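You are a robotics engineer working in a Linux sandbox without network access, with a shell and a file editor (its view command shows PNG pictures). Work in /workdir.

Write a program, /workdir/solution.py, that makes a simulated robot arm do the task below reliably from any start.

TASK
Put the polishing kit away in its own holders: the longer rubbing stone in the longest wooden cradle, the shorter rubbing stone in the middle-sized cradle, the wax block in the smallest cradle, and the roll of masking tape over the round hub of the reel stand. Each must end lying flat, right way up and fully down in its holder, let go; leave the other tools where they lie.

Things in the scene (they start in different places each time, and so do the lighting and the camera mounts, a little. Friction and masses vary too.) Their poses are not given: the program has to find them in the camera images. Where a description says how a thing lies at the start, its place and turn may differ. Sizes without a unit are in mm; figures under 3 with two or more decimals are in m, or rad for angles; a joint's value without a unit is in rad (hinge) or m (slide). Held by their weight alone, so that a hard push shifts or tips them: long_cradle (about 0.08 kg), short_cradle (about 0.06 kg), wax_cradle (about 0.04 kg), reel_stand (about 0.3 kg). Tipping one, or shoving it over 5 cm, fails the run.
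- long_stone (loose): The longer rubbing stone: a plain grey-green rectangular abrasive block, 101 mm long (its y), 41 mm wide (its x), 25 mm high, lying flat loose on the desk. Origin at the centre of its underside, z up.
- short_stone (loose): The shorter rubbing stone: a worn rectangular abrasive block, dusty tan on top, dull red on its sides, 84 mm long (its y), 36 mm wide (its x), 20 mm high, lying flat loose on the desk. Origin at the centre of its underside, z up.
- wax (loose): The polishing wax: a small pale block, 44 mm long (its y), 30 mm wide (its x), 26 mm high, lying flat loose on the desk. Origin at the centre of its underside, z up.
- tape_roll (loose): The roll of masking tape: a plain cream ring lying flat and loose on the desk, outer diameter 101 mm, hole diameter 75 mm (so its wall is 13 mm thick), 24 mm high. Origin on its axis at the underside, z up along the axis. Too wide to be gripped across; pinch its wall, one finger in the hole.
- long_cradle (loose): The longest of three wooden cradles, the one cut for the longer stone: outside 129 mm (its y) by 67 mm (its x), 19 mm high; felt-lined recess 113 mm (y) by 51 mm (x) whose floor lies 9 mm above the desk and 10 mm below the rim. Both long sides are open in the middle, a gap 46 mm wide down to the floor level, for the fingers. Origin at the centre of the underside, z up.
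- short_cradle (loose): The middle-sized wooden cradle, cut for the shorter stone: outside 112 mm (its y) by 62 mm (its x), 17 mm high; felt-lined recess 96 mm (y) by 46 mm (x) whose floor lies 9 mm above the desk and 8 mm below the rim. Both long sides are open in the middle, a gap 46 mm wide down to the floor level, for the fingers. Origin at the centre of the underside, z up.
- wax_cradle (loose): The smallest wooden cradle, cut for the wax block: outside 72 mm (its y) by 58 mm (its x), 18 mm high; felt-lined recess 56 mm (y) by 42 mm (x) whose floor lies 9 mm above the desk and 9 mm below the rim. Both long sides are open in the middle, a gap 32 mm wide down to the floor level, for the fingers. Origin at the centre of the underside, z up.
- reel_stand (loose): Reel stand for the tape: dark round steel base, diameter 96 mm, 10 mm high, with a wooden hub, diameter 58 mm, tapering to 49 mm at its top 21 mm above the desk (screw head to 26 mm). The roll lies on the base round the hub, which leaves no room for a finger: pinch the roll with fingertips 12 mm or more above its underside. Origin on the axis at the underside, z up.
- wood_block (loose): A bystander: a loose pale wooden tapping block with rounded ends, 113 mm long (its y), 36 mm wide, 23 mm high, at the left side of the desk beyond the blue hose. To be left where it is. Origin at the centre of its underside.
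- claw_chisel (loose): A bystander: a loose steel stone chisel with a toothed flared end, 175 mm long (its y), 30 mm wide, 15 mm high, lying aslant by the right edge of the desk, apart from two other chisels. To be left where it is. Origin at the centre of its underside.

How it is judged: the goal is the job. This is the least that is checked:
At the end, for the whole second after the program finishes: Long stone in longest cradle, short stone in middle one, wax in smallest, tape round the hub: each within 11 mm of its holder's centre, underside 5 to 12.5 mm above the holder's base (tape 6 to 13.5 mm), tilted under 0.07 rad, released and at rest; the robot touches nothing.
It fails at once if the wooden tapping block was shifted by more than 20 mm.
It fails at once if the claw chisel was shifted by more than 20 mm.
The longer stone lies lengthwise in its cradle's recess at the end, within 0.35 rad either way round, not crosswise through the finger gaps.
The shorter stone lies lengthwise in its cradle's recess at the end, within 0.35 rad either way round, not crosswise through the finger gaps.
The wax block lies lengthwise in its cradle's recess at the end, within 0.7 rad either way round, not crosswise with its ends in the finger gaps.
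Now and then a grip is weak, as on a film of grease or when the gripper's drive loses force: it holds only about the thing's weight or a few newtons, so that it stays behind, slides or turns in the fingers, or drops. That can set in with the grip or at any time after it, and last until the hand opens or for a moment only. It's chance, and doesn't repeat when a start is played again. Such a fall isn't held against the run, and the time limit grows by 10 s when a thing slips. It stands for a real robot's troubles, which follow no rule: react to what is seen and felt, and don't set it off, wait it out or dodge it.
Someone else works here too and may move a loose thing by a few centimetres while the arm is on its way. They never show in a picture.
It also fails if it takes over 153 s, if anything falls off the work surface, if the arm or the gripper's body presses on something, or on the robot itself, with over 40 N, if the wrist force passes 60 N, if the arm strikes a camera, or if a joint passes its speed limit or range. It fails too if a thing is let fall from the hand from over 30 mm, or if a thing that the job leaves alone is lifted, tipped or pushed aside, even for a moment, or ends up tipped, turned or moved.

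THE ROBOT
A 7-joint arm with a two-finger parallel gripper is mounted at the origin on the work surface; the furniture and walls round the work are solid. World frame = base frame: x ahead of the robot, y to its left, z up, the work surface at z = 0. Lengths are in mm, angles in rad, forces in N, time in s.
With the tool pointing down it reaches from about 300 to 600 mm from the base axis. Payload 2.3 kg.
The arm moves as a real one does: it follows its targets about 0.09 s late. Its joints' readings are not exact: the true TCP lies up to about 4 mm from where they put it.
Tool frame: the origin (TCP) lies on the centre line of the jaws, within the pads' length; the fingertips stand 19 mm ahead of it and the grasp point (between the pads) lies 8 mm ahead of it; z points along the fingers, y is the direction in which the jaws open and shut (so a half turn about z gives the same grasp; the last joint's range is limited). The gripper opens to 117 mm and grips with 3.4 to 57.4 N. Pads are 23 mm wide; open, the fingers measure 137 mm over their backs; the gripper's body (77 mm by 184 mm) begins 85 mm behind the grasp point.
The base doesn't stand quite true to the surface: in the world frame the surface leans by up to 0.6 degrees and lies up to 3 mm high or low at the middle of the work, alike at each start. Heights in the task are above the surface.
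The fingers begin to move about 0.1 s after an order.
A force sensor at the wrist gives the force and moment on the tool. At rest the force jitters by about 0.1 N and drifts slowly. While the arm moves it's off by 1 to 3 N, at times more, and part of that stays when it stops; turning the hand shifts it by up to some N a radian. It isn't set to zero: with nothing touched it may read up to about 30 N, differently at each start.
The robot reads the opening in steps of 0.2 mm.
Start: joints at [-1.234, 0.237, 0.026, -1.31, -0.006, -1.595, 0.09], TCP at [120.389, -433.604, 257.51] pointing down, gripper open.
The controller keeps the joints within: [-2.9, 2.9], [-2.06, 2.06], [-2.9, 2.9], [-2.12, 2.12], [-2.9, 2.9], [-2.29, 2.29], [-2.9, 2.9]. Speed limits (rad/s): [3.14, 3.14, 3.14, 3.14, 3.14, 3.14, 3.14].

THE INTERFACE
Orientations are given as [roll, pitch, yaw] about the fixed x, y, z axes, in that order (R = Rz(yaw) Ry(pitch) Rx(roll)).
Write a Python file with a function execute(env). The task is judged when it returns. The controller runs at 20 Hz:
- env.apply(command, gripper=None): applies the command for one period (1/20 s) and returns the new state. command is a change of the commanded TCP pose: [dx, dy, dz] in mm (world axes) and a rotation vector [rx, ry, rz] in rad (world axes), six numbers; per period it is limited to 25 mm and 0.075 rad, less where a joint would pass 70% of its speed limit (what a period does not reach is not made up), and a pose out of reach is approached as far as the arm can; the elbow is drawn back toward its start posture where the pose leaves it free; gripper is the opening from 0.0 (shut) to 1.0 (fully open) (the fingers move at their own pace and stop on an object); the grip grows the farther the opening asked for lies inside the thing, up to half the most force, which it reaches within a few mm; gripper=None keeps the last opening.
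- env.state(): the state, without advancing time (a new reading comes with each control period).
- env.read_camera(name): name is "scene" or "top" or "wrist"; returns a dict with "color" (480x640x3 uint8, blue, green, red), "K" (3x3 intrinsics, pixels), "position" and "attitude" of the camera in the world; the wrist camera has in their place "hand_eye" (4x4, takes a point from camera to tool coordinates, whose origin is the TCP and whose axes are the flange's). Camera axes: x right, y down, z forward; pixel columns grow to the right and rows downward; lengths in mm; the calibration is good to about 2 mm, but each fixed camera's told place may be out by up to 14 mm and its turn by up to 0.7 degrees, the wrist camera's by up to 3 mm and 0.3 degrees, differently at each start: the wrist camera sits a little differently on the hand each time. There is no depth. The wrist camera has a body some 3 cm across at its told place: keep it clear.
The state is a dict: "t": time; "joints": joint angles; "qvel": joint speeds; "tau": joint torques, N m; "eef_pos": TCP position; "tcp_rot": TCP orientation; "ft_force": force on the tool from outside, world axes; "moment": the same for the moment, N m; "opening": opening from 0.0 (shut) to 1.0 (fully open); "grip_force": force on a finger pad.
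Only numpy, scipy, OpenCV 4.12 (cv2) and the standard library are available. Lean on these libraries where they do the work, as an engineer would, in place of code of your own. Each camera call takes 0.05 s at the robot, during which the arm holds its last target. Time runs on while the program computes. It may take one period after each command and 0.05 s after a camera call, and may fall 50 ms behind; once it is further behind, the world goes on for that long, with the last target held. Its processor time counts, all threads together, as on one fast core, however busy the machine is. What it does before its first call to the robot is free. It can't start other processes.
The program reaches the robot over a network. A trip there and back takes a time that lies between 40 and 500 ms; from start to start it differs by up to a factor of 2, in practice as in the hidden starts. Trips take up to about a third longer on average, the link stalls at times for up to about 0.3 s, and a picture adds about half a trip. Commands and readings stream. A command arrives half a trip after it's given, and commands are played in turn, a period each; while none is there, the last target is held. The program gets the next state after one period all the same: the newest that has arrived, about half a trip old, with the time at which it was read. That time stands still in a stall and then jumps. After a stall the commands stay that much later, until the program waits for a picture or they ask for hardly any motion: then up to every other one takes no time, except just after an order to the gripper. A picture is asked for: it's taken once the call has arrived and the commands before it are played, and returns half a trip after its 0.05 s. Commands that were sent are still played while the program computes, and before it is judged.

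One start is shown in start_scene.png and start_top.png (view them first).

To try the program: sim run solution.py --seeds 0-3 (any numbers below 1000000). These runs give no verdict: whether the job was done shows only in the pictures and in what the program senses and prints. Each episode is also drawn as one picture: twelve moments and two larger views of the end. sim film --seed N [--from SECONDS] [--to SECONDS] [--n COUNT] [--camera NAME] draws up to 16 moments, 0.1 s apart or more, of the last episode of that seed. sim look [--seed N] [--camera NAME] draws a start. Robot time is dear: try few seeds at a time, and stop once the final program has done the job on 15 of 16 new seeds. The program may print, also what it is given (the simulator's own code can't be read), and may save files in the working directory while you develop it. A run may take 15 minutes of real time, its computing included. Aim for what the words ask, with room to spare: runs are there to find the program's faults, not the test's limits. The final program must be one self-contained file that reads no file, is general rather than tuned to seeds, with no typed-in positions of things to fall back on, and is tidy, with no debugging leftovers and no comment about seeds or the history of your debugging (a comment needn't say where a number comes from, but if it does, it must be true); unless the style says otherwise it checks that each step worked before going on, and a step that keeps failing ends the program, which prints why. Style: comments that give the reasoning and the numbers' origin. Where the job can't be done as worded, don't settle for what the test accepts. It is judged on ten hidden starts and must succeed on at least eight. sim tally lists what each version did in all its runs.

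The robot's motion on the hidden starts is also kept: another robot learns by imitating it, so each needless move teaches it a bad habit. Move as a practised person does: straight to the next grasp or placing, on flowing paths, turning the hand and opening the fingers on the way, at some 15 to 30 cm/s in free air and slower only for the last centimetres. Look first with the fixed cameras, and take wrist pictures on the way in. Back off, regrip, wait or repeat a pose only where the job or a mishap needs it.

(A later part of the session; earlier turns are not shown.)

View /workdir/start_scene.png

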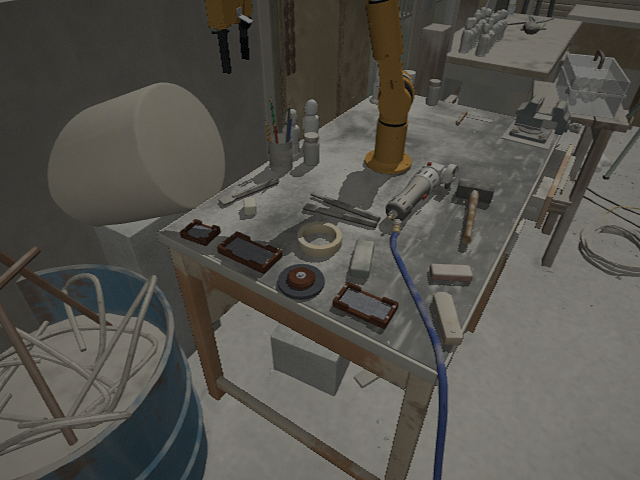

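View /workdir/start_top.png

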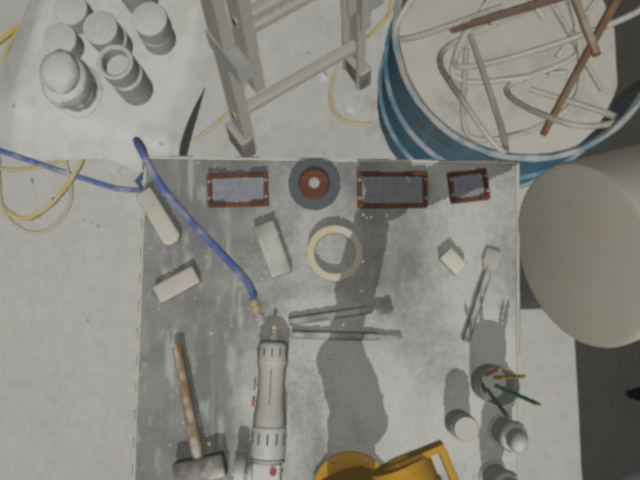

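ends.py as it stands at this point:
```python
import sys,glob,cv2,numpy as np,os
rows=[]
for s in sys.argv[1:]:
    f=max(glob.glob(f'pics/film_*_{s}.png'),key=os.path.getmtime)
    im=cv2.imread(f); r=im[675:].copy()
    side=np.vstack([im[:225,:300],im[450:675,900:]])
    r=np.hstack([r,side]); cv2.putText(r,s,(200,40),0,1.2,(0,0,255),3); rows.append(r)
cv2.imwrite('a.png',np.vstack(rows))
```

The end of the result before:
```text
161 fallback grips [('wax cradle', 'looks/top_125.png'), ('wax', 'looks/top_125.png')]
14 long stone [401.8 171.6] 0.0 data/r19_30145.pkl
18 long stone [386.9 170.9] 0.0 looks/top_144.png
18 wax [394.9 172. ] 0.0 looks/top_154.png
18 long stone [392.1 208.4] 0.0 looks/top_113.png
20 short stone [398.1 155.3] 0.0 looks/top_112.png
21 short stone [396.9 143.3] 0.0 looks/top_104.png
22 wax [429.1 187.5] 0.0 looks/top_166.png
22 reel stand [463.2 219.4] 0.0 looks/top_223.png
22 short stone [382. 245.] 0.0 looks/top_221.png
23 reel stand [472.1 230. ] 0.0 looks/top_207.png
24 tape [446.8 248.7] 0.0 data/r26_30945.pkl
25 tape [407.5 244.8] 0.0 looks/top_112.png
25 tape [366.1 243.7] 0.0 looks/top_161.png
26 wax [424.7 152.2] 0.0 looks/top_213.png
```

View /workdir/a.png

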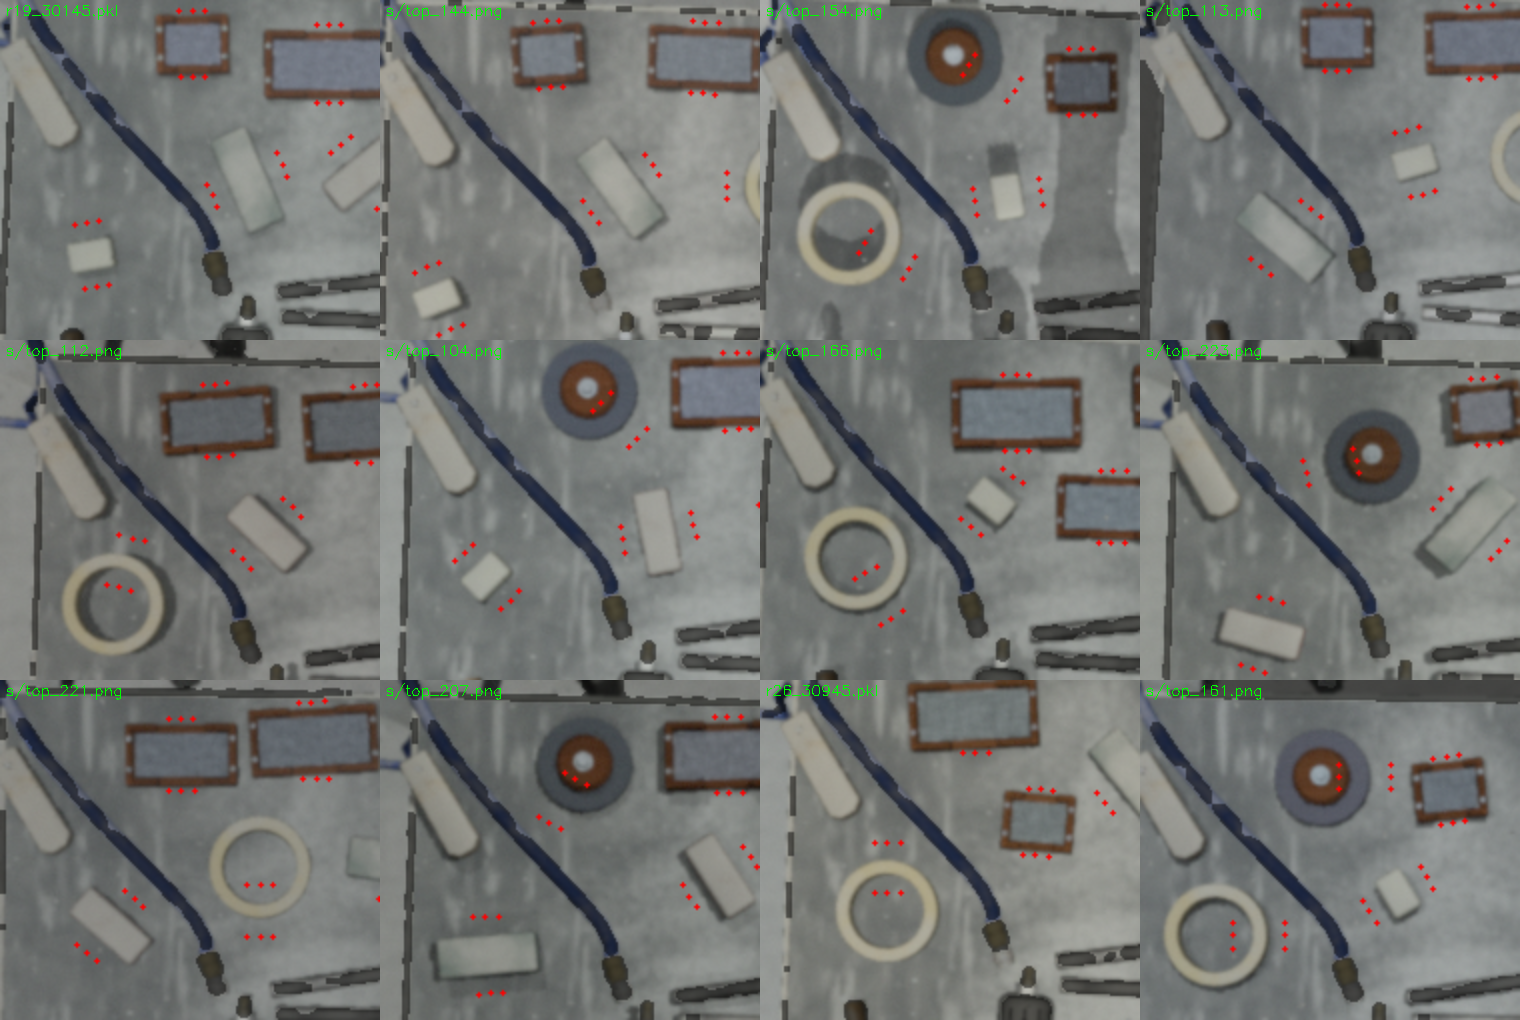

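```bash
cd /workdir && md5sum solution.py && sim run solution.py --seeds 309 2>&1 | tail -12; sim run solution.py --seeds 312-315 2>&1 | tail -60; python3 ends.py 312 313 314 315
```

View /workdir/a.png

```text
df25412db86ec69069982e6439ff97c9  solution.py
seed 309: ran (40.21 s, 1.27 s of it while the program computed)
  peaks (forces smoothed over 0.04 s; joint_speed as a share of its limit): {'wrist_N': 11.34, 'joint_speed': 0.53}
  printed:
    11.1 s, short stone: seated in the middle cradle
    20.4 s, long stone: seated in the long cradle
    29.5 s, tape: seated in the reel stand
    38.1 s, wax: seated in the wax cradle
seed 309 drawn, picture: /workdir/pics/film_44_309.png
1 run
seed 312: ran (49.53 s, 1.57 s of it while the program computed)
  peaks (forces smoothed over 0.04 s; joint_speed as a share of its limit): {'wrist_N': 8.82, 'joint_speed': 0.35}; upsets: ['long_stone was moved 31 mm at 3.5 s']
  printed:
    10.3 s, short stone: seated in the middle cradle
    19.4 s, long stone: seated in the long cradle
    24.2 s, tape: slipped from the fingers
    28.6 s, tape: slipped from the fingers
    36.6 s, tape: seated in the reel stand
    47.3 s, wax: seated in the wax cradle
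seed 313: ran (45.11 s, 1.32 s of it while the program computed)
  peaks (forces smoothed over 0.04 s; joint_speed as a share of its limit): {'wrist_N': 5.28, 'joint_speed': 0.51}; upsets: ['long_stone was moved 16 mm at 3.5 s']
  printed:
    13.0 s, short stone: seated in the middle cradle
    23.6 s, tape: doubtful seat (+7 mm, 0.1 N m)
    25.2 s, tape: seated in the reel stand
    34.5 s, long stone: seated in the long cradle
    43.0 s, wax: seated in the wax cradle
seed 314: ran (49.42 s, 1.5 s of it while the program computed)
  peaks (forces smoothed over 0.04 s; joint_speed as a share of its limit): {'wrist_N': 11.15, 'joint_speed': 0.52}; upsets: ['long_stone was moved 18 mm at 3.0 s']
  printed:
    14.4 s, long stone: seated in the long cradle
    25.3 s, short stone: seated in the middle cradle
    30.5 s, tape: slipped from the fingers
    38.6 s, tape: seated in the reel stand
    47.3 s, wax: seated in the wax cradle
seed 315: ran (43.08 s, 1.27 s of it while the program computed)
  peaks (forces smoothed over 0.04 s; joint_speed as a share of its limit): {'wrist_N': 5.57, 'joint_speed': 0.59}
  printed:
    11.8 s, long stone: seated in the long cradle
    21.7 s, wax: seated in the wax cradle
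    31.7 s, tape: seated in the reel stand
    40.9 s, short stone: seated in the middle cradle
seed 312 drawn, picture: /workdir/pics/film_48_312.png
seed 313 drawn, picture: /workdir/pics/film_48_313.png
seed 314 drawn, picture: /workdir/pics/film_48_314.png
seed 315 drawn, picture: /workdir/pics/film_48_315.png
4 run
```

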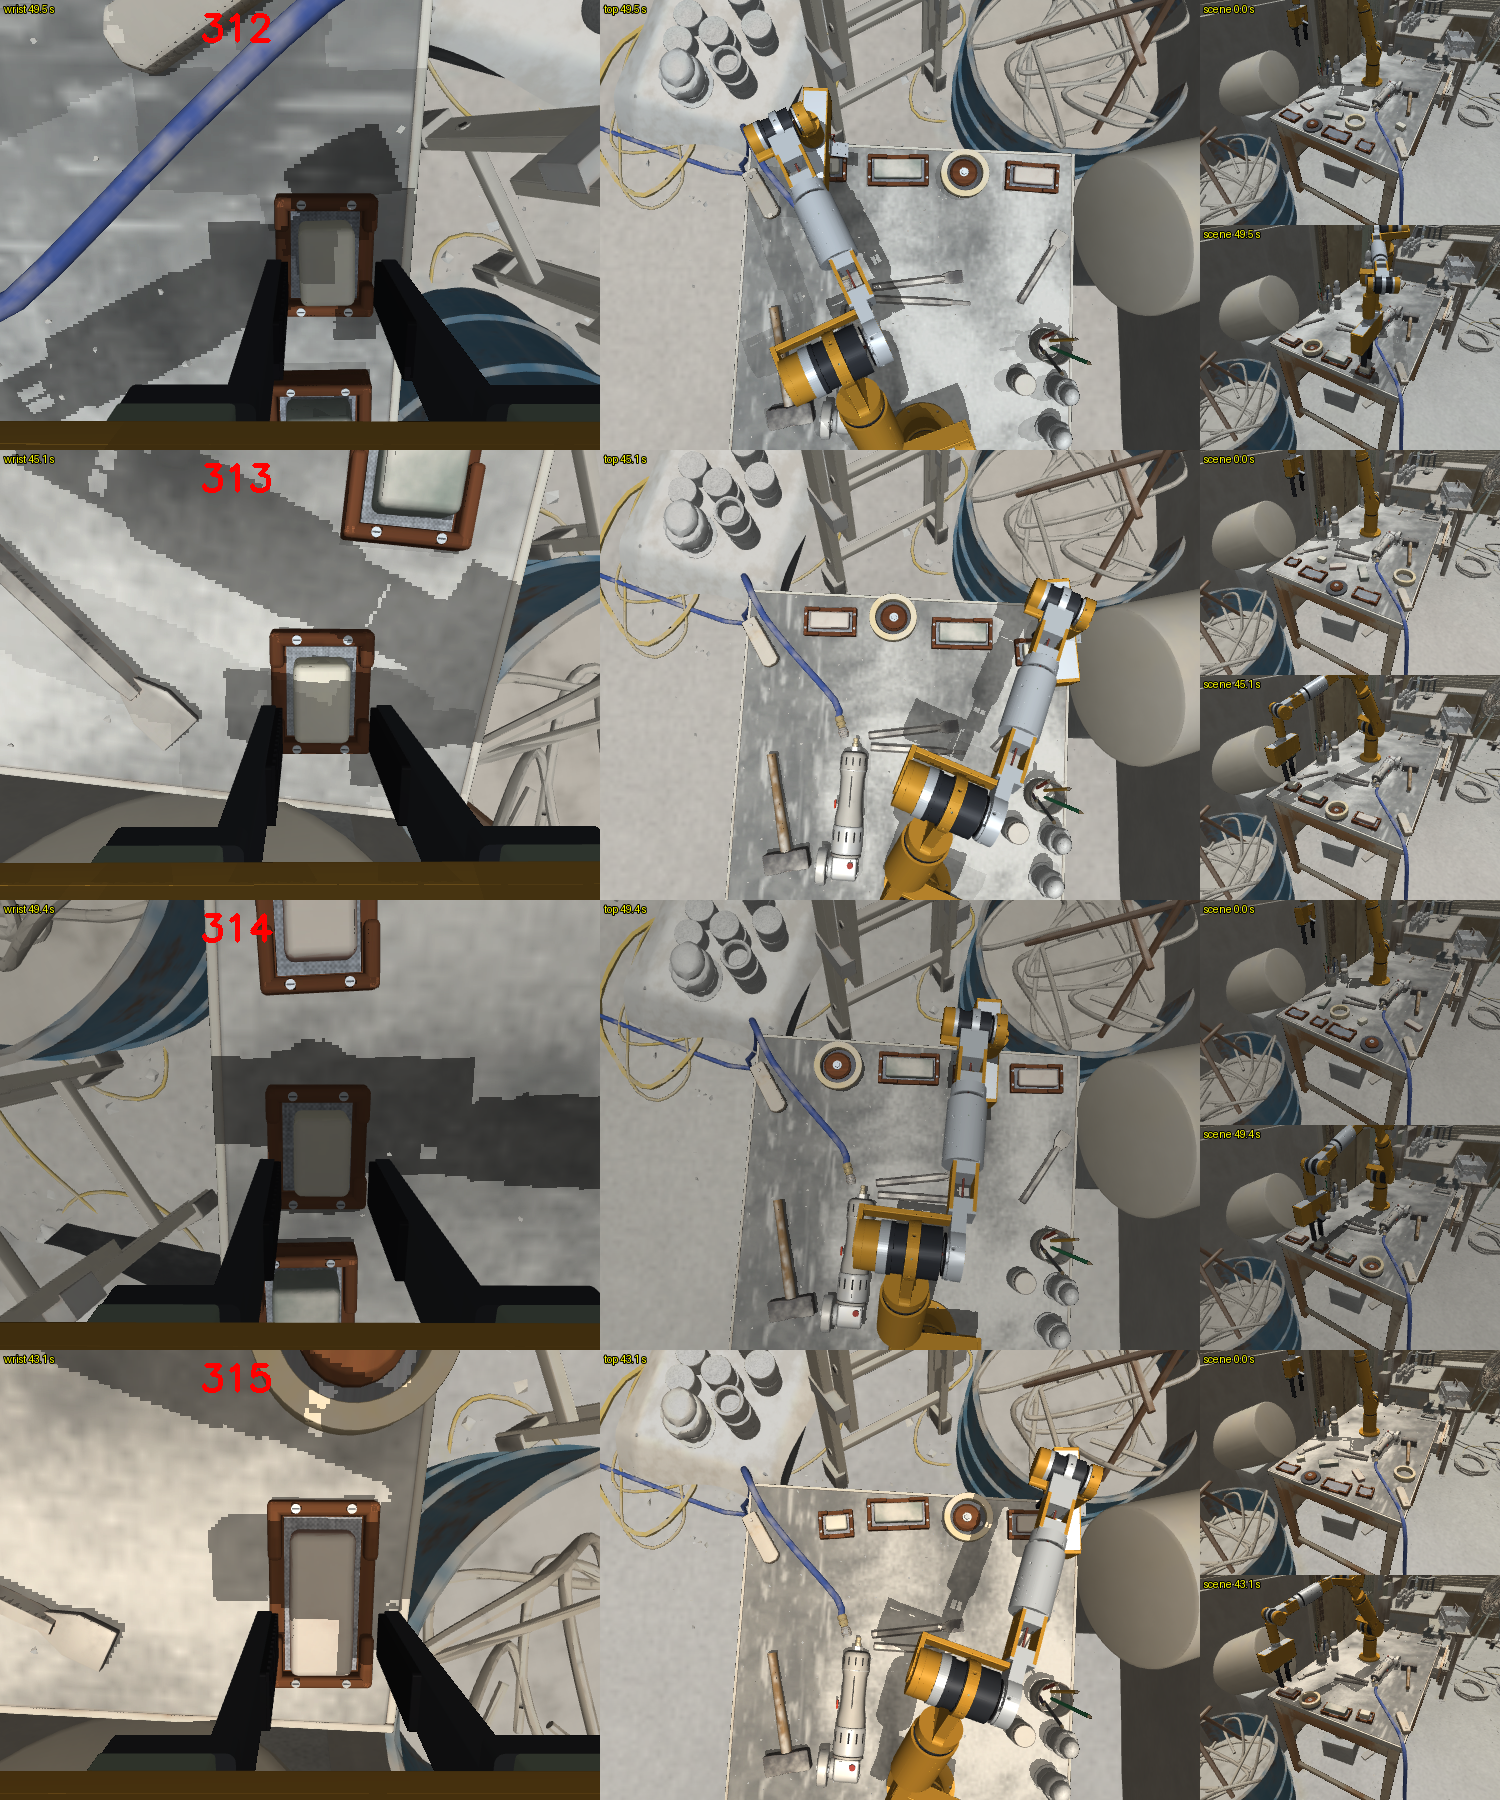

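```bash
cd /workdir && sim film --seed 312 --from 23.2 --to 24.6 --n 8 --camera wrist; sim film --seed 312 --from 27.6 --to 29.0 --n 8 --camera wrist; sim film --seed 314 --from 29.4 --to 30.8 --n 8 --camera wrist; sim film --seed 313 --from 17.5 --to 24.5 --n 8 --camera wrist; python3 -c "
import cv2,glob,os,numpy as np
F=sorted(glob.glob('pics/part_*_31?.png'),key=os.path.getmtime)[-4:]
print([cv2.imread(f).shape for f in F])
cv2.imwrite('b.png',np.vstack([cv2.imread(f) for f in F]))"
```

View /workdir/b.png

```text
picture: /workdir/pics/part_5_312.png
picture: /workdir/pics/part_6_312.png
picture: /workdir/pics/part_7_314.png
picture: /workdir/pics/part_8_313.png
[(900, 1200, 3), (900, 1200, 3), (900, 1200, 3), (900, 1200, 3)]
```

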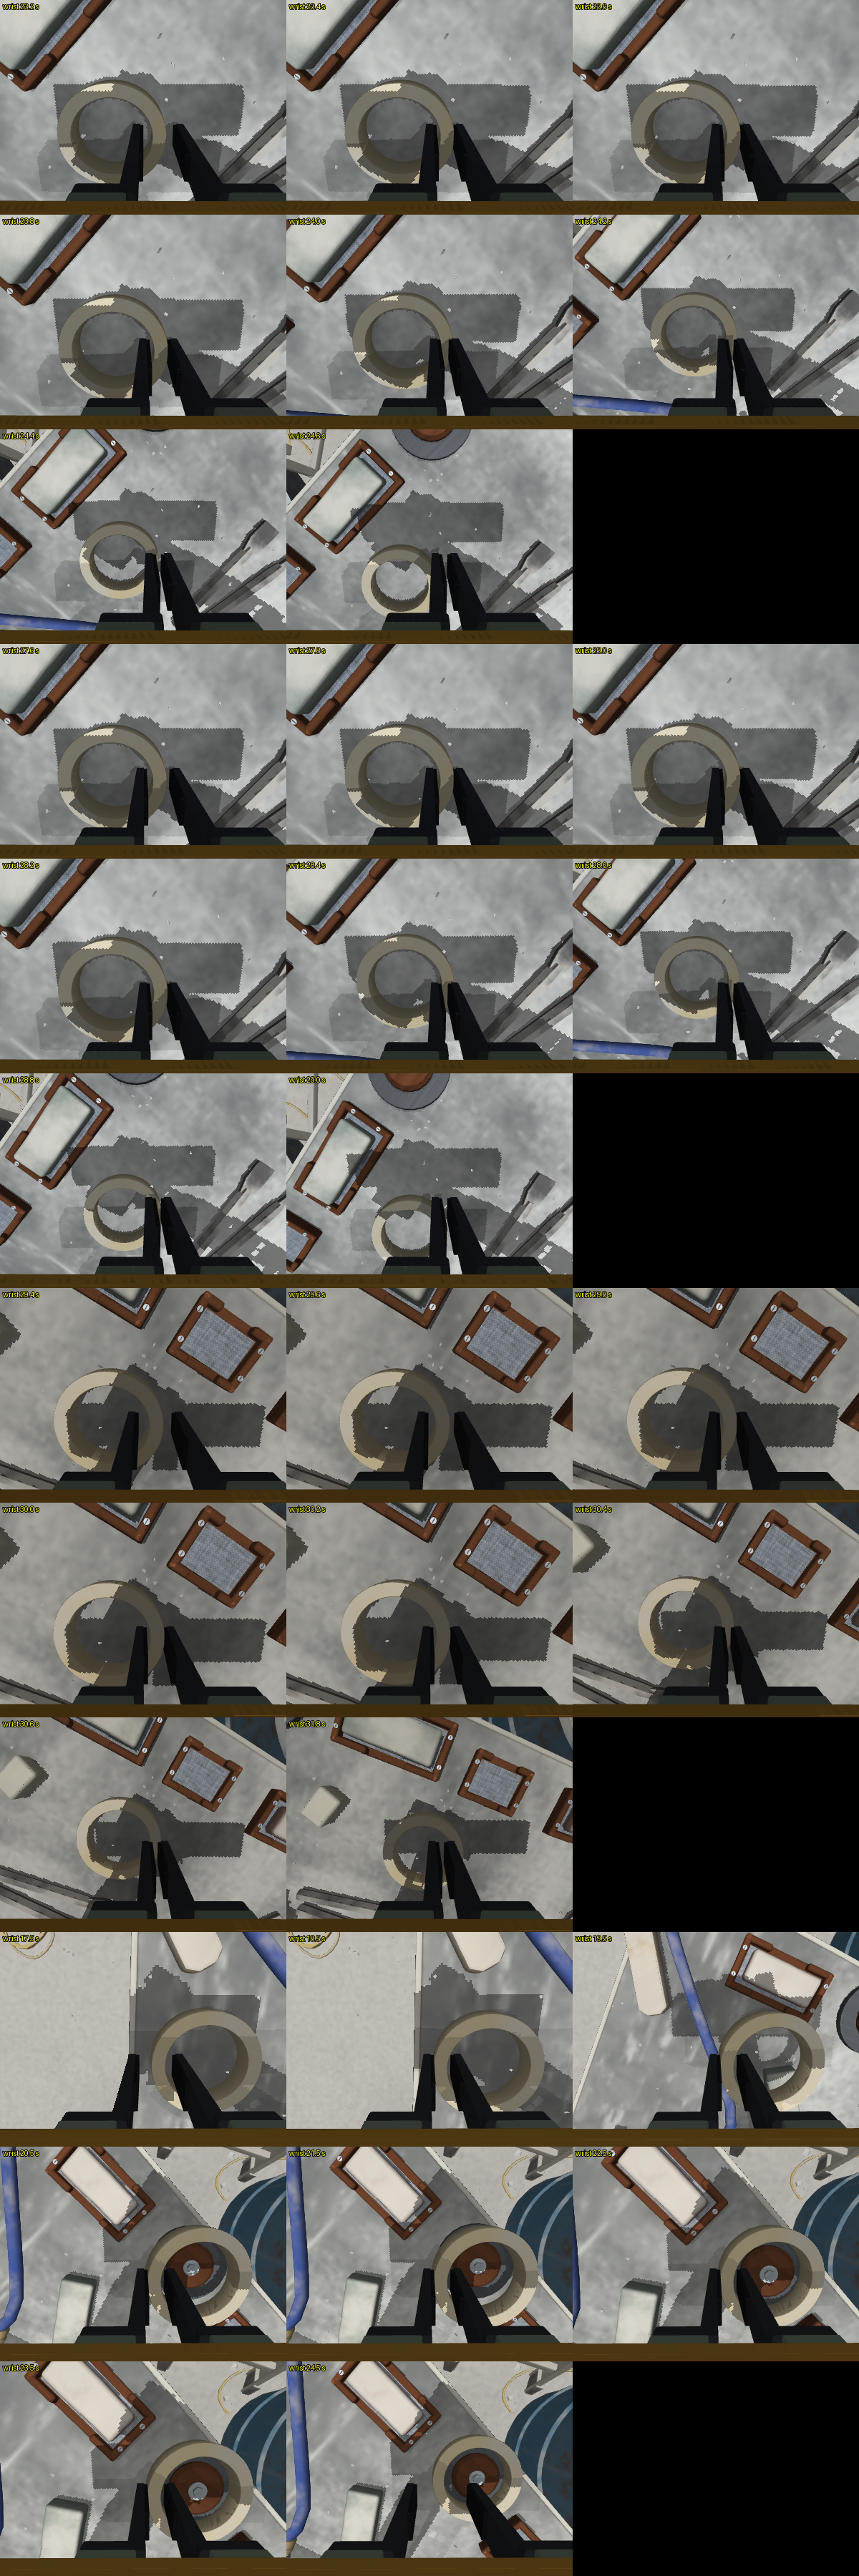

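```bash
cd /workdir && sim run solution.py --seeds 316-319 2>&1 | tail -60; python3 ends.py 316 317 318 319
```

View /workdir/a.png

```text
seed 316: ran (39.35 s, 1.36 s of it while the program computed)
  peaks (forces smoothed over 0.04 s; joint_speed as a share of its limit): {'wrist_N': 5.54, 'joint_speed': 0.54}; upsets: ['long_stone was moved 19 mm at 12.1 s']
  printed:
    10.8 s, tape: seated in the reel stand
    19.2 s, wax: seated in the wax cradle
    28.2 s, short stone: seated in the middle cradle
    37.2 s, long stone: seated in the long cradle
seed 317: ran (39.25 s, 1.2 s of it while the program computed)
  peaks (forces smoothed over 0.04 s; joint_speed as a share of its limit): {'wrist_N': 10.2, 'joint_speed': 0.41}; upsets: ['long_stone was moved 32 mm at 2.7 s']
  printed:
    11.6 s, long stone: seated in the long cradle
    19.8 s, tape: seated in the reel stand
    29.0 s, short stone: seated in the middle cradle
    37.2 s, wax: seated in the wax cradle
seed 318: ran (38.22 s, 1.19 s of it while the program computed)
  peaks (forces smoothed over 0.04 s; joint_speed as a share of its limit): {'wrist_N': 9.48, 'joint_speed': 0.52}
  printed:
    10.9 s, wax: seated in the wax cradle
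    20.1 s, long stone: seated in the long cradle
    28.2 s, tape: seated in the reel stand
    36.1 s, short stone: seated in the middle cradle
seed 319: ran (43.41 s, 1.45 s of it while the program computed)
  peaks (forces smoothed over 0.04 s; joint_speed as a share of its limit): {'wrist_N': 9.19, 'joint_speed': 0.43}; upsets: ['long_stone was moved 15 mm at 3.3 s']
  printed:
    11.1 s, short stone: doubtful seat (+3 mm, 0.5 N m)
    12.7 s, short stone: seated in the middle cradle
    21.3 s, long stone: seated in the long cradle
    30.7 s, tape: seated in the reel stand
    41.2 s, wax: seated in the wax cradle
seed 316 drawn, picture: /workdir/pics/film_52_316.png
seed 317 drawn, picture: /workdir/pics/film_52_317.png
seed 318 drawn, picture: /workdir/pics/film_52_318.png
seed 319 drawn, picture: /workdir/pics/film_52_319.png
4 run
```

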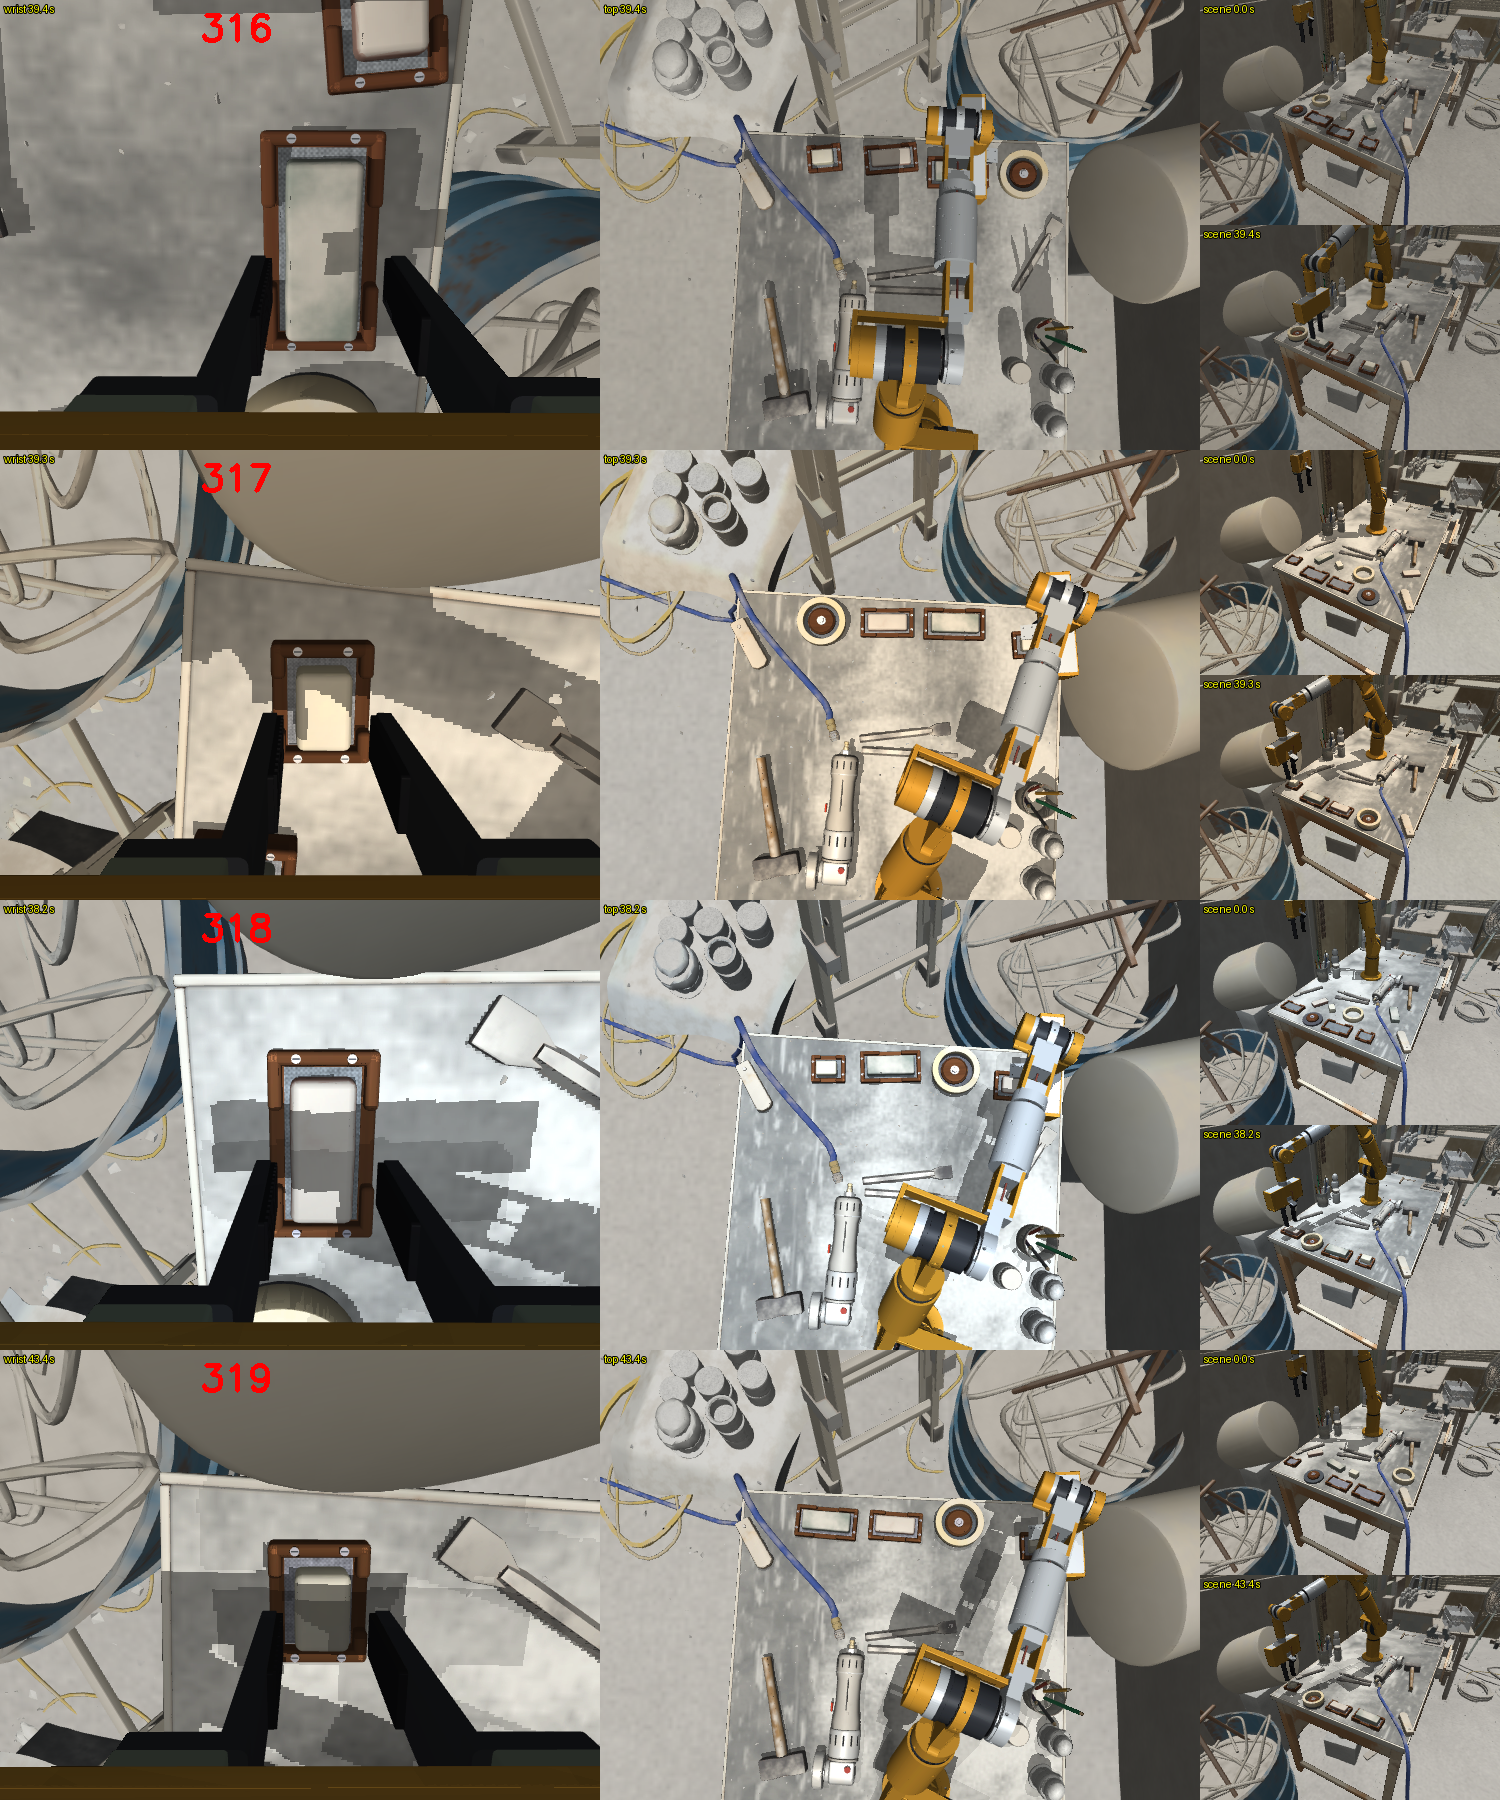

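```bash
cd /workdir && sim run solution.py --seeds 320-323 2>&1 | tail -60; python3 ends.py 320 321 322 323
```

View /workdir/a.png

```text
seed 320: ran (41.27 s, 1.01 s of it while the program computed)
  peaks (forces smoothed over 0.04 s; joint_speed as a share of its limit): {'wrist_N': 6.14, 'joint_speed': 0.5}
  printed:
    11.7 s, tape: seated in the reel stand
    21.1 s, short stone: seated in the middle cradle
    29.9 s, wax: seated in the wax cradle
    39.0 s, long stone: seated in the long cradle
seed 321: ran (42.69 s, 1.24 s of it while the program computed)
  peaks (forces smoothed over 0.04 s; joint_speed as a share of its limit): {'wrist_N': 10.7, 'joint_speed': 0.42}
  printed:
    12.2 s, long stone: seated in the long cradle
    22.0 s, short stone: seated in the middle cradle
    31.6 s, tape: seated in the reel stand
    40.5 s, wax: seated in the wax cradle
seed 322: ran (39.32 s, 1.37 s of it while the program computed)
  peaks (forces smoothed over 0.04 s; joint_speed as a share of its limit): {'wrist_N': 4.97, 'joint_speed': 0.42}
  printed:
    10.8 s, long stone: seated in the long cradle
    19.0 s, wax: seated in the wax cradle
    27.8 s, tape: seated in the reel stand
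    36.1 s, short stone: doubtful seat (+5 mm, 0.1 N m)
    37.7 s, short stone: seated in the middle cradle
seed 323: ran (41.53 s, 1.29 s of it while the program computed)
  peaks (forces smoothed over 0.04 s; joint_speed as a share of its limit): {'wrist_N': 12.2, 'joint_speed': 0.55}
  printed:
    10.6 s, wax: doubtful seat (+3 mm, 0.7 N m)
    12.2 s, wax: seated in the wax cradle
    20.2 s, tape: seated in the reel stand
    29.7 s, long stone: seated in the long cradle
    39.5 s, short stone: seated in the middle cradle
seed 320 drawn, picture: /workdir/pics/film_56_320.png
seed 321 drawn, picture: /workdir/pics/film_56_321.png
seed 322 drawn, picture: /workdir/pics/film_56_322.png
seed 323 drawn, picture: /workdir/pics/film_56_323.png
4 run
```

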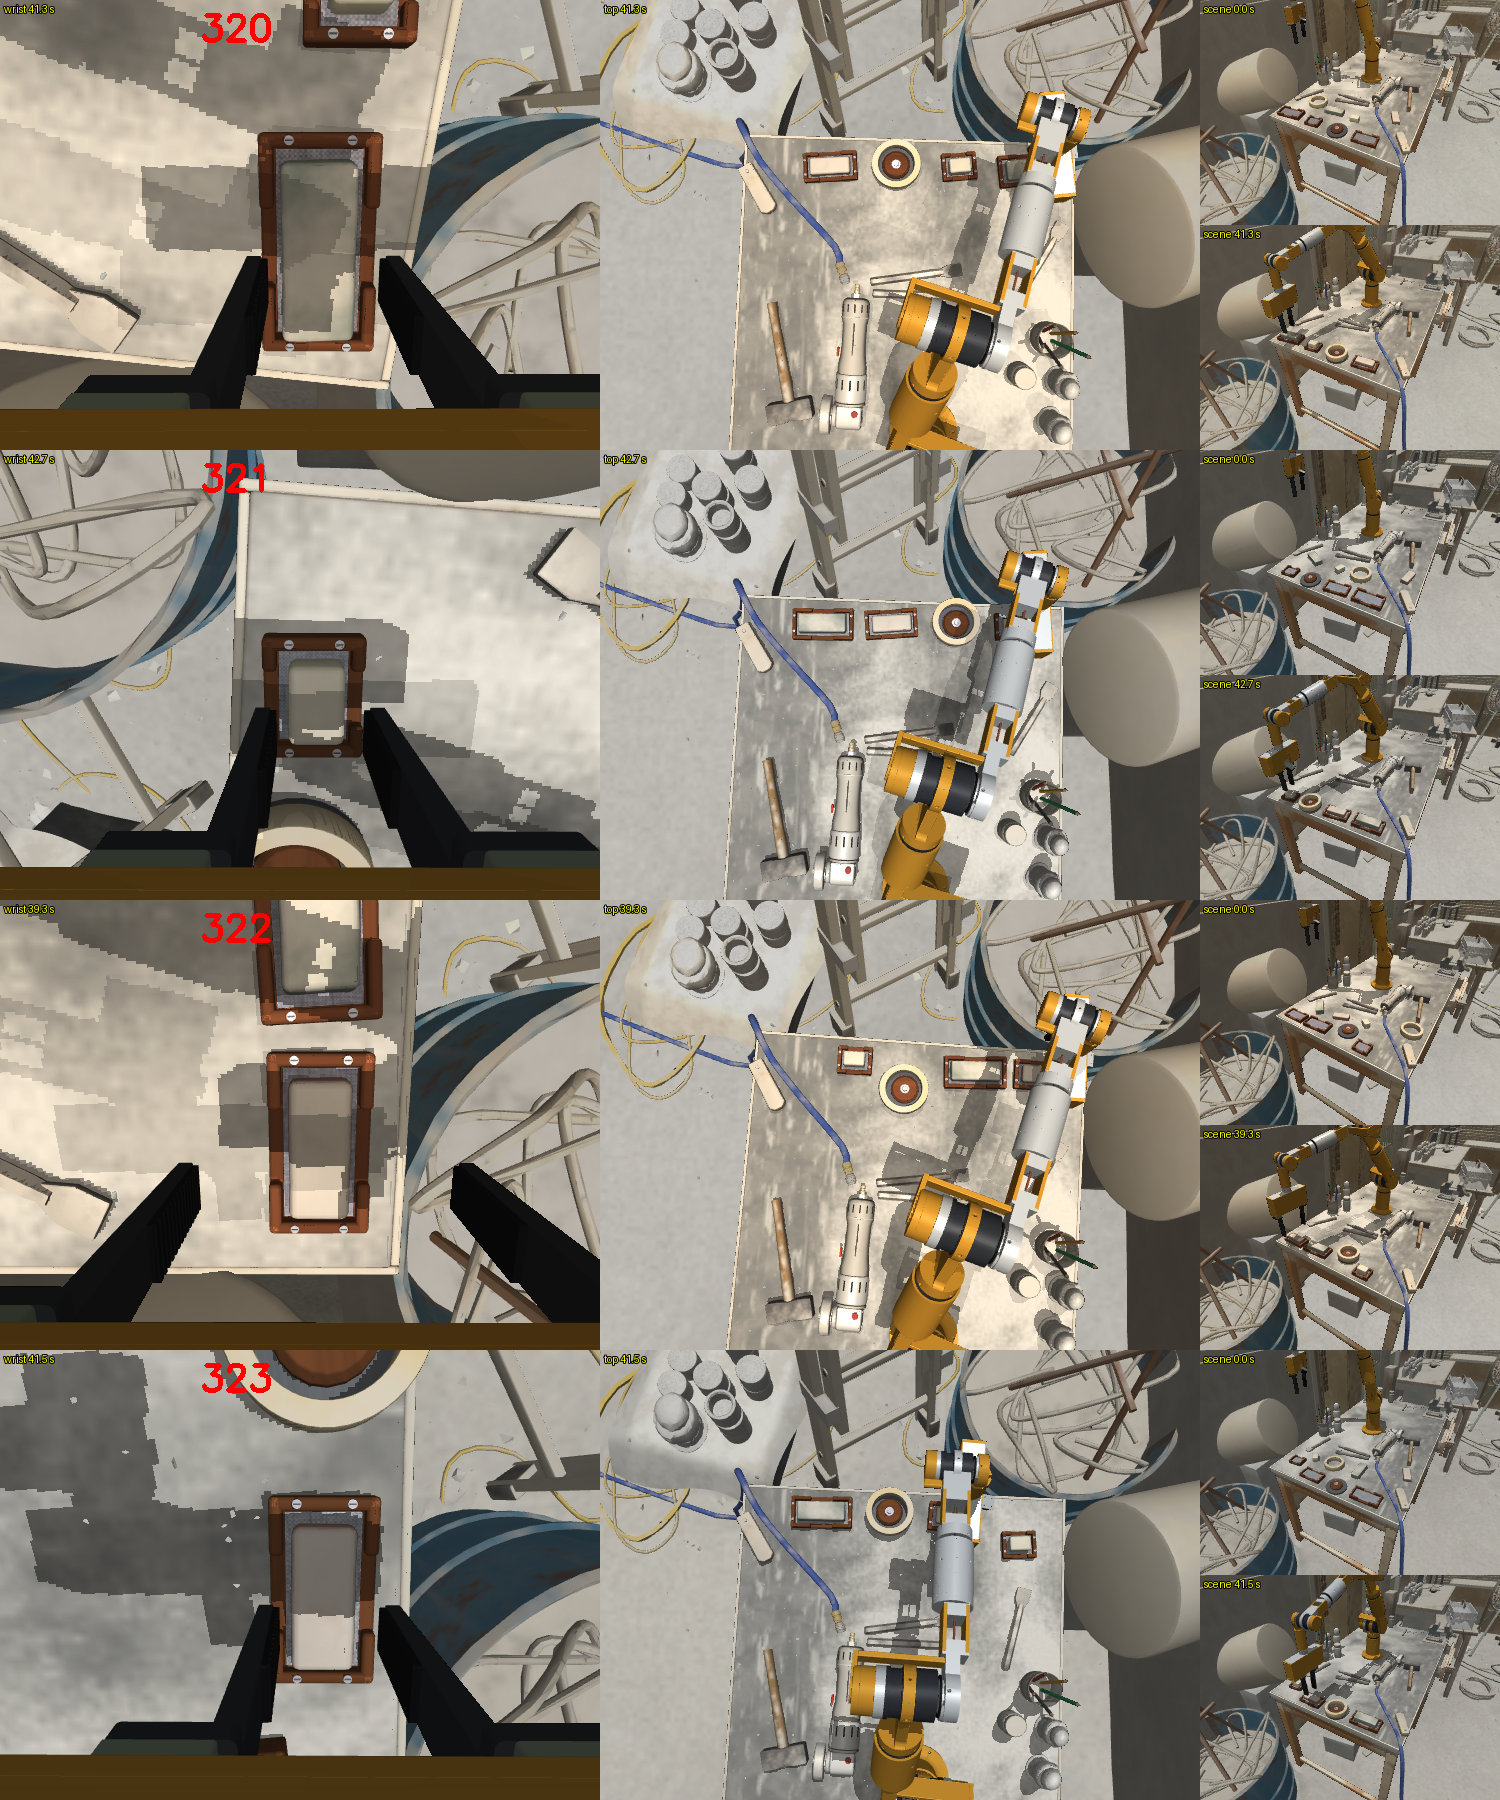

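```bash
cd /workdir && sim run solution.py --seeds 324-327 2>&1 | tail -60; python3 ends.py 324 325 326 327
```

View /workdir/a.png

```text
seed 324: ran (48.53 s, 2.01 s of it while the program computed)
  peaks (forces smoothed over 0.04 s; joint_speed as a share of its limit): {'wrist_N': 6.04, 'joint_speed': 0.35}
  printed:
    12.9 s, wax: seated in the wax cradle
    22.8 s, long stone: doubtful seat (+3 mm, 0.2 N m)
    24.5 s, long stone: seated in the long cradle
    34.3 s, tape: doubtful seat (+5 mm, 0.1 N m)
    36.0 s, tape: seated in the reel stand
    46.2 s, short stone: seated in the middle cradle
seed 325: ran (41.76 s, 1.17 s of it while the program computed)
  peaks (forces smoothed over 0.04 s; joint_speed as a share of its limit): {'wrist_N': 9.41, 'joint_speed': 0.43}; upsets: ['long_stone was moved 24 mm at 13.1 s']
  printed:
    11.8 s, wax: seated in the wax cradle
    21.9 s, long stone: seated in the long cradle
    30.9 s, tape: seated in the reel stand
    39.6 s, short stone: seated in the middle cradle
seed 326: ran (42.95 s, 1.12 s of it while the program computed)
  peaks (forces smoothed over 0.04 s; joint_speed as a share of its limit): {'wrist_N': 8.29, 'joint_speed': 0.34}
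  printed:
    12.1 s, short stone: seated in the middle cradle
    21.4 s, wax: seated in the wax cradle
    29.6 s, tape: seated in the reel stand
    40.6 s, long stone: seated in the long cradle
seed 327: ran (44.48 s, 1.47 s of it while the program computed)
  peaks (forces smoothed over 0.04 s; joint_speed as a share of its limit): {'wrist_N': 11.61, 'joint_speed': 0.33}; upsets: ['long_stone was moved 25 mm at 8.4 s']
  printed:
    11.6 s, short stone: seated in the middle cradle
    19.6 s, wax: doubtful seat (+4 mm, 0.5 N m)
    21.0 s, wax: seated in the wax cradle
    31.8 s, long stone: doubtful seat (+4 mm, 0.4 N m)
    33.4 s, long stone: seated in the long cradle
    42.4 s, tape: seated in the reel stand
seed 324 drawn, picture: /workdir/pics/film_60_324.png
seed 325 drawn, picture: /workdir/pics/film_60_325.png
seed 326 drawn, picture: /workdir/pics/film_60_326.png
seed 327 drawn, picture: /workdir/pics/film_60_327.png
4 run
```

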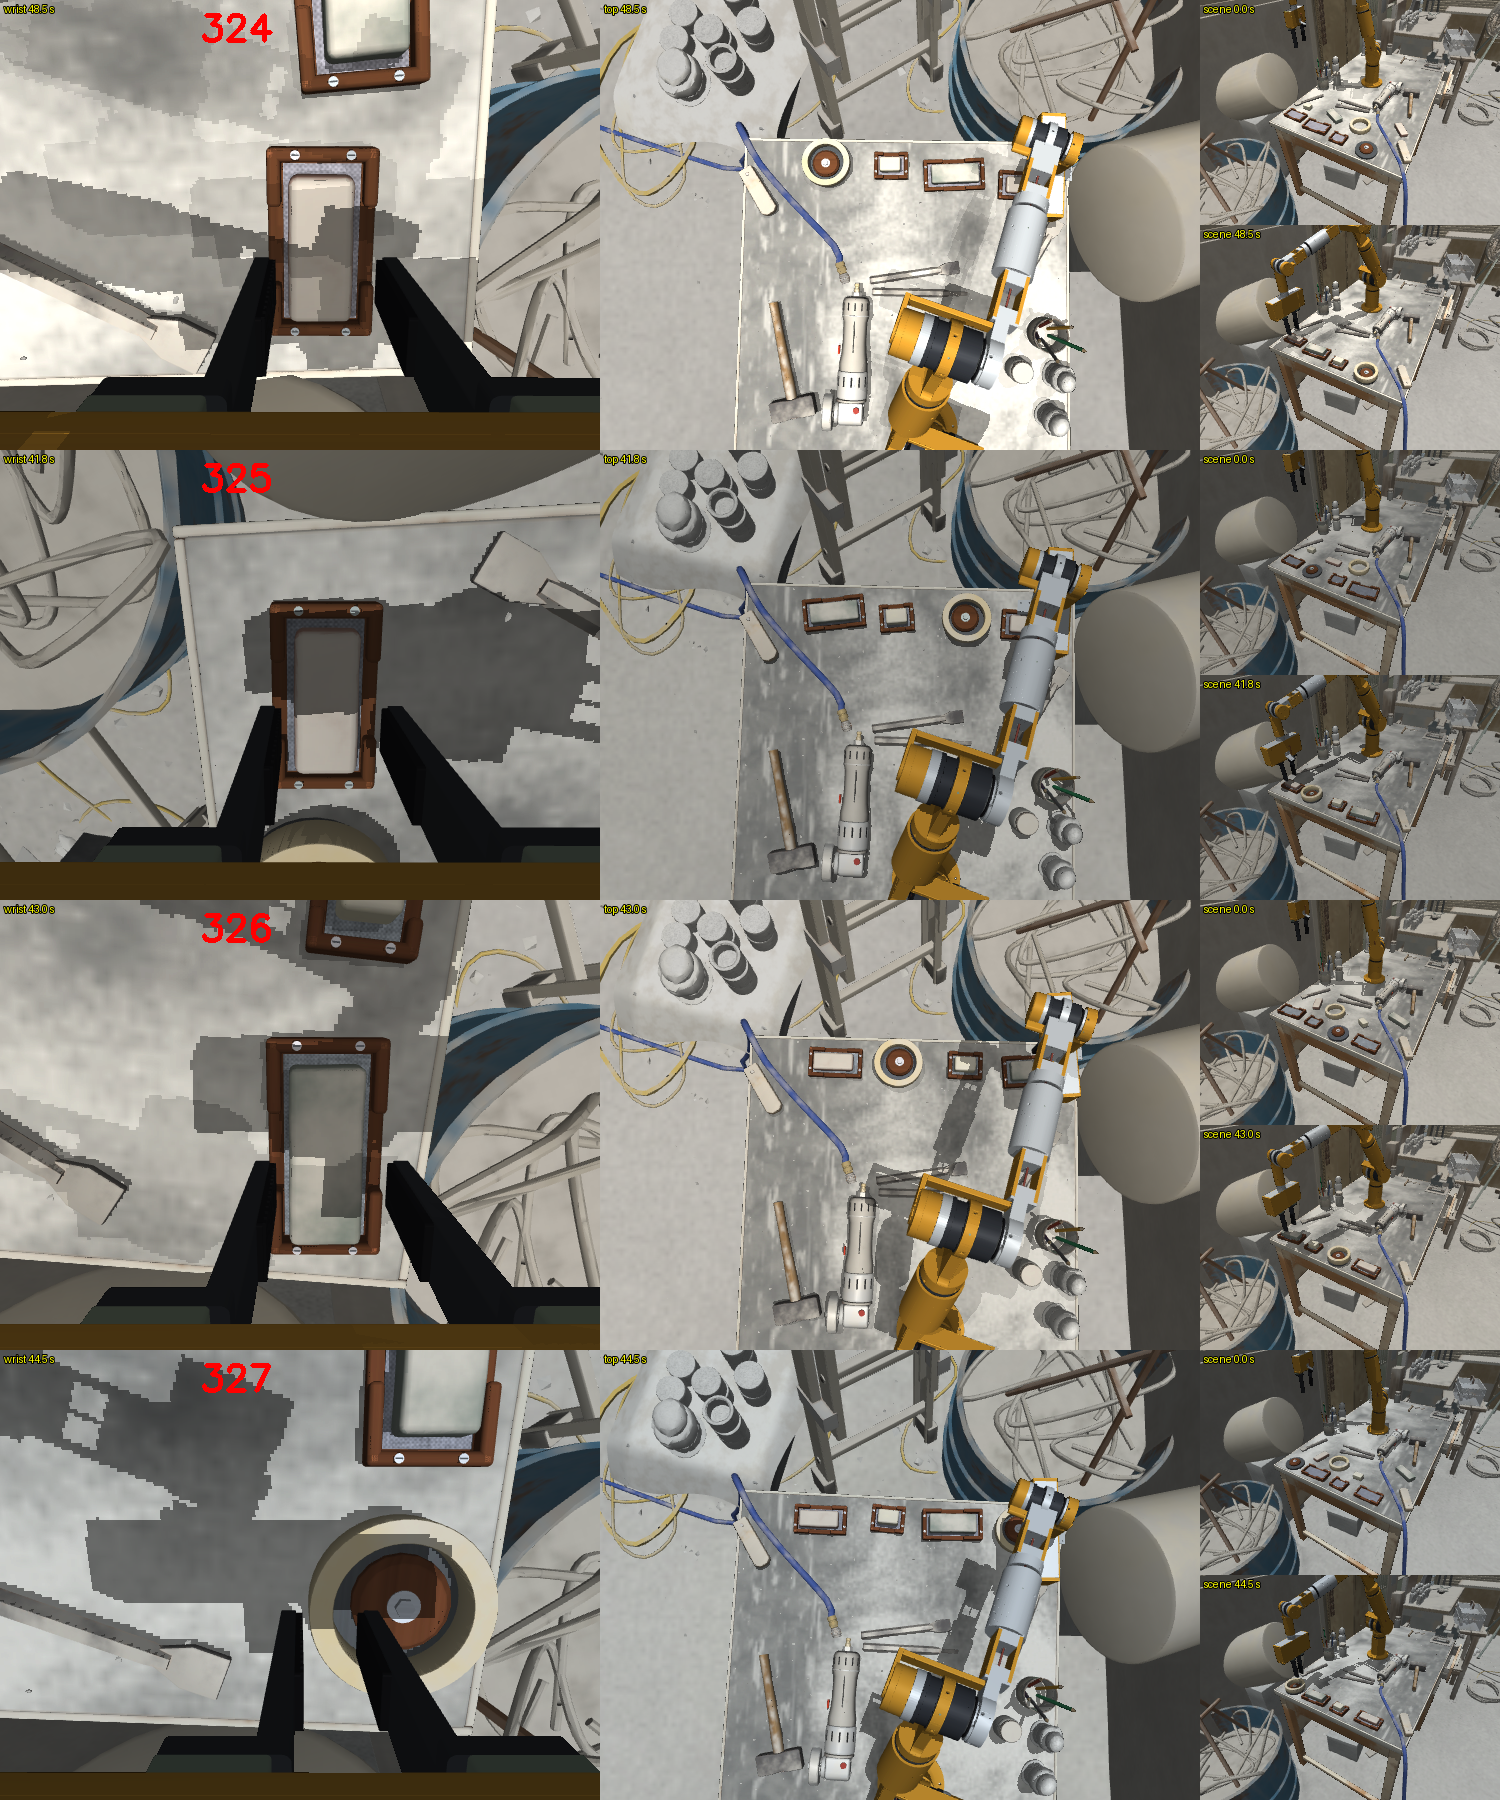

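```bash
cd /workdir && md5sum solution.py; grep -nEi "seed|dbg|debug|open\(|pickle|imwrite|imread" solution.py; python3 -m pyflakes solution.py 2>&1 | head; sim tally | tail -40
```

```text
df25412db86ec69069982e6439ff97c9  solution.py
versions 1-2: 3 runs
version 3, probe.py: 2 runs, on seeds 5-6; peak wrist force 16 N, highest fall 0 mm, largest shift of a thing to be left alone 0 mm
version 4, dev.py: 3 runs, on seeds 0-2; peak wrist force 10 N, highest fall 0 mm, largest shift of a thing to be left alone 0 mm
version 5, probe.py: 1 runs, on seeds 1; peak wrist force 2 N, highest fall 0 mm, largest shift of a thing to be left alone 0 mm
version 6, dev.py: 4 runs, on seeds 3-6; peak wrist force 10 N, highest fall 0 mm, largest shift of a thing to be left alone 0 mm
version 7, dev_drop.py: 2 runs, on seeds 7-8; peak wrist force 28 N, highest fall 30 mm, largest shift of a thing to be left alone 0 mm
version 8, dev_drop.py: 3 runs, on seeds 9-11; peak wrist force 11 N, highest fall 41 mm, largest shift of a thing to be left alone 0 mm
version 9, dev_move.py: 3 runs, on seeds 12-14; peak wrist force 29 N, highest fall 0 mm, largest shift of a thing to be left alone 0 mm
version 10, dev.py: 6 runs, on seeds 15-20; peak wrist force 14 N, highest fall 0 mm, largest shift of a thing to be left alone 0 mm
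version 11, solution.py: 3 runs, on seeds 15,125,185; peak wrist force 11 N, highest fall 0 mm, largest shift of a thing to be left alone 0 mm
version 12, solution.py: 12 runs, on seeds 300-311; peak wrist force 21 N, highest fall 0 mm, largest shift of a thing to be left alone 0 mm
version 13, dev.py: 1 runs, on seeds 309; peak wrist force 15 N, highest fall 0 mm, largest shift of a thing to be left alone 0 mm
version 14, solution.py as it stands: 17 runs, on seeds 309,312-327; peak wrist force 12 N, highest fall 0 mm, largest shift of a thing to be left alone 0 mm
```

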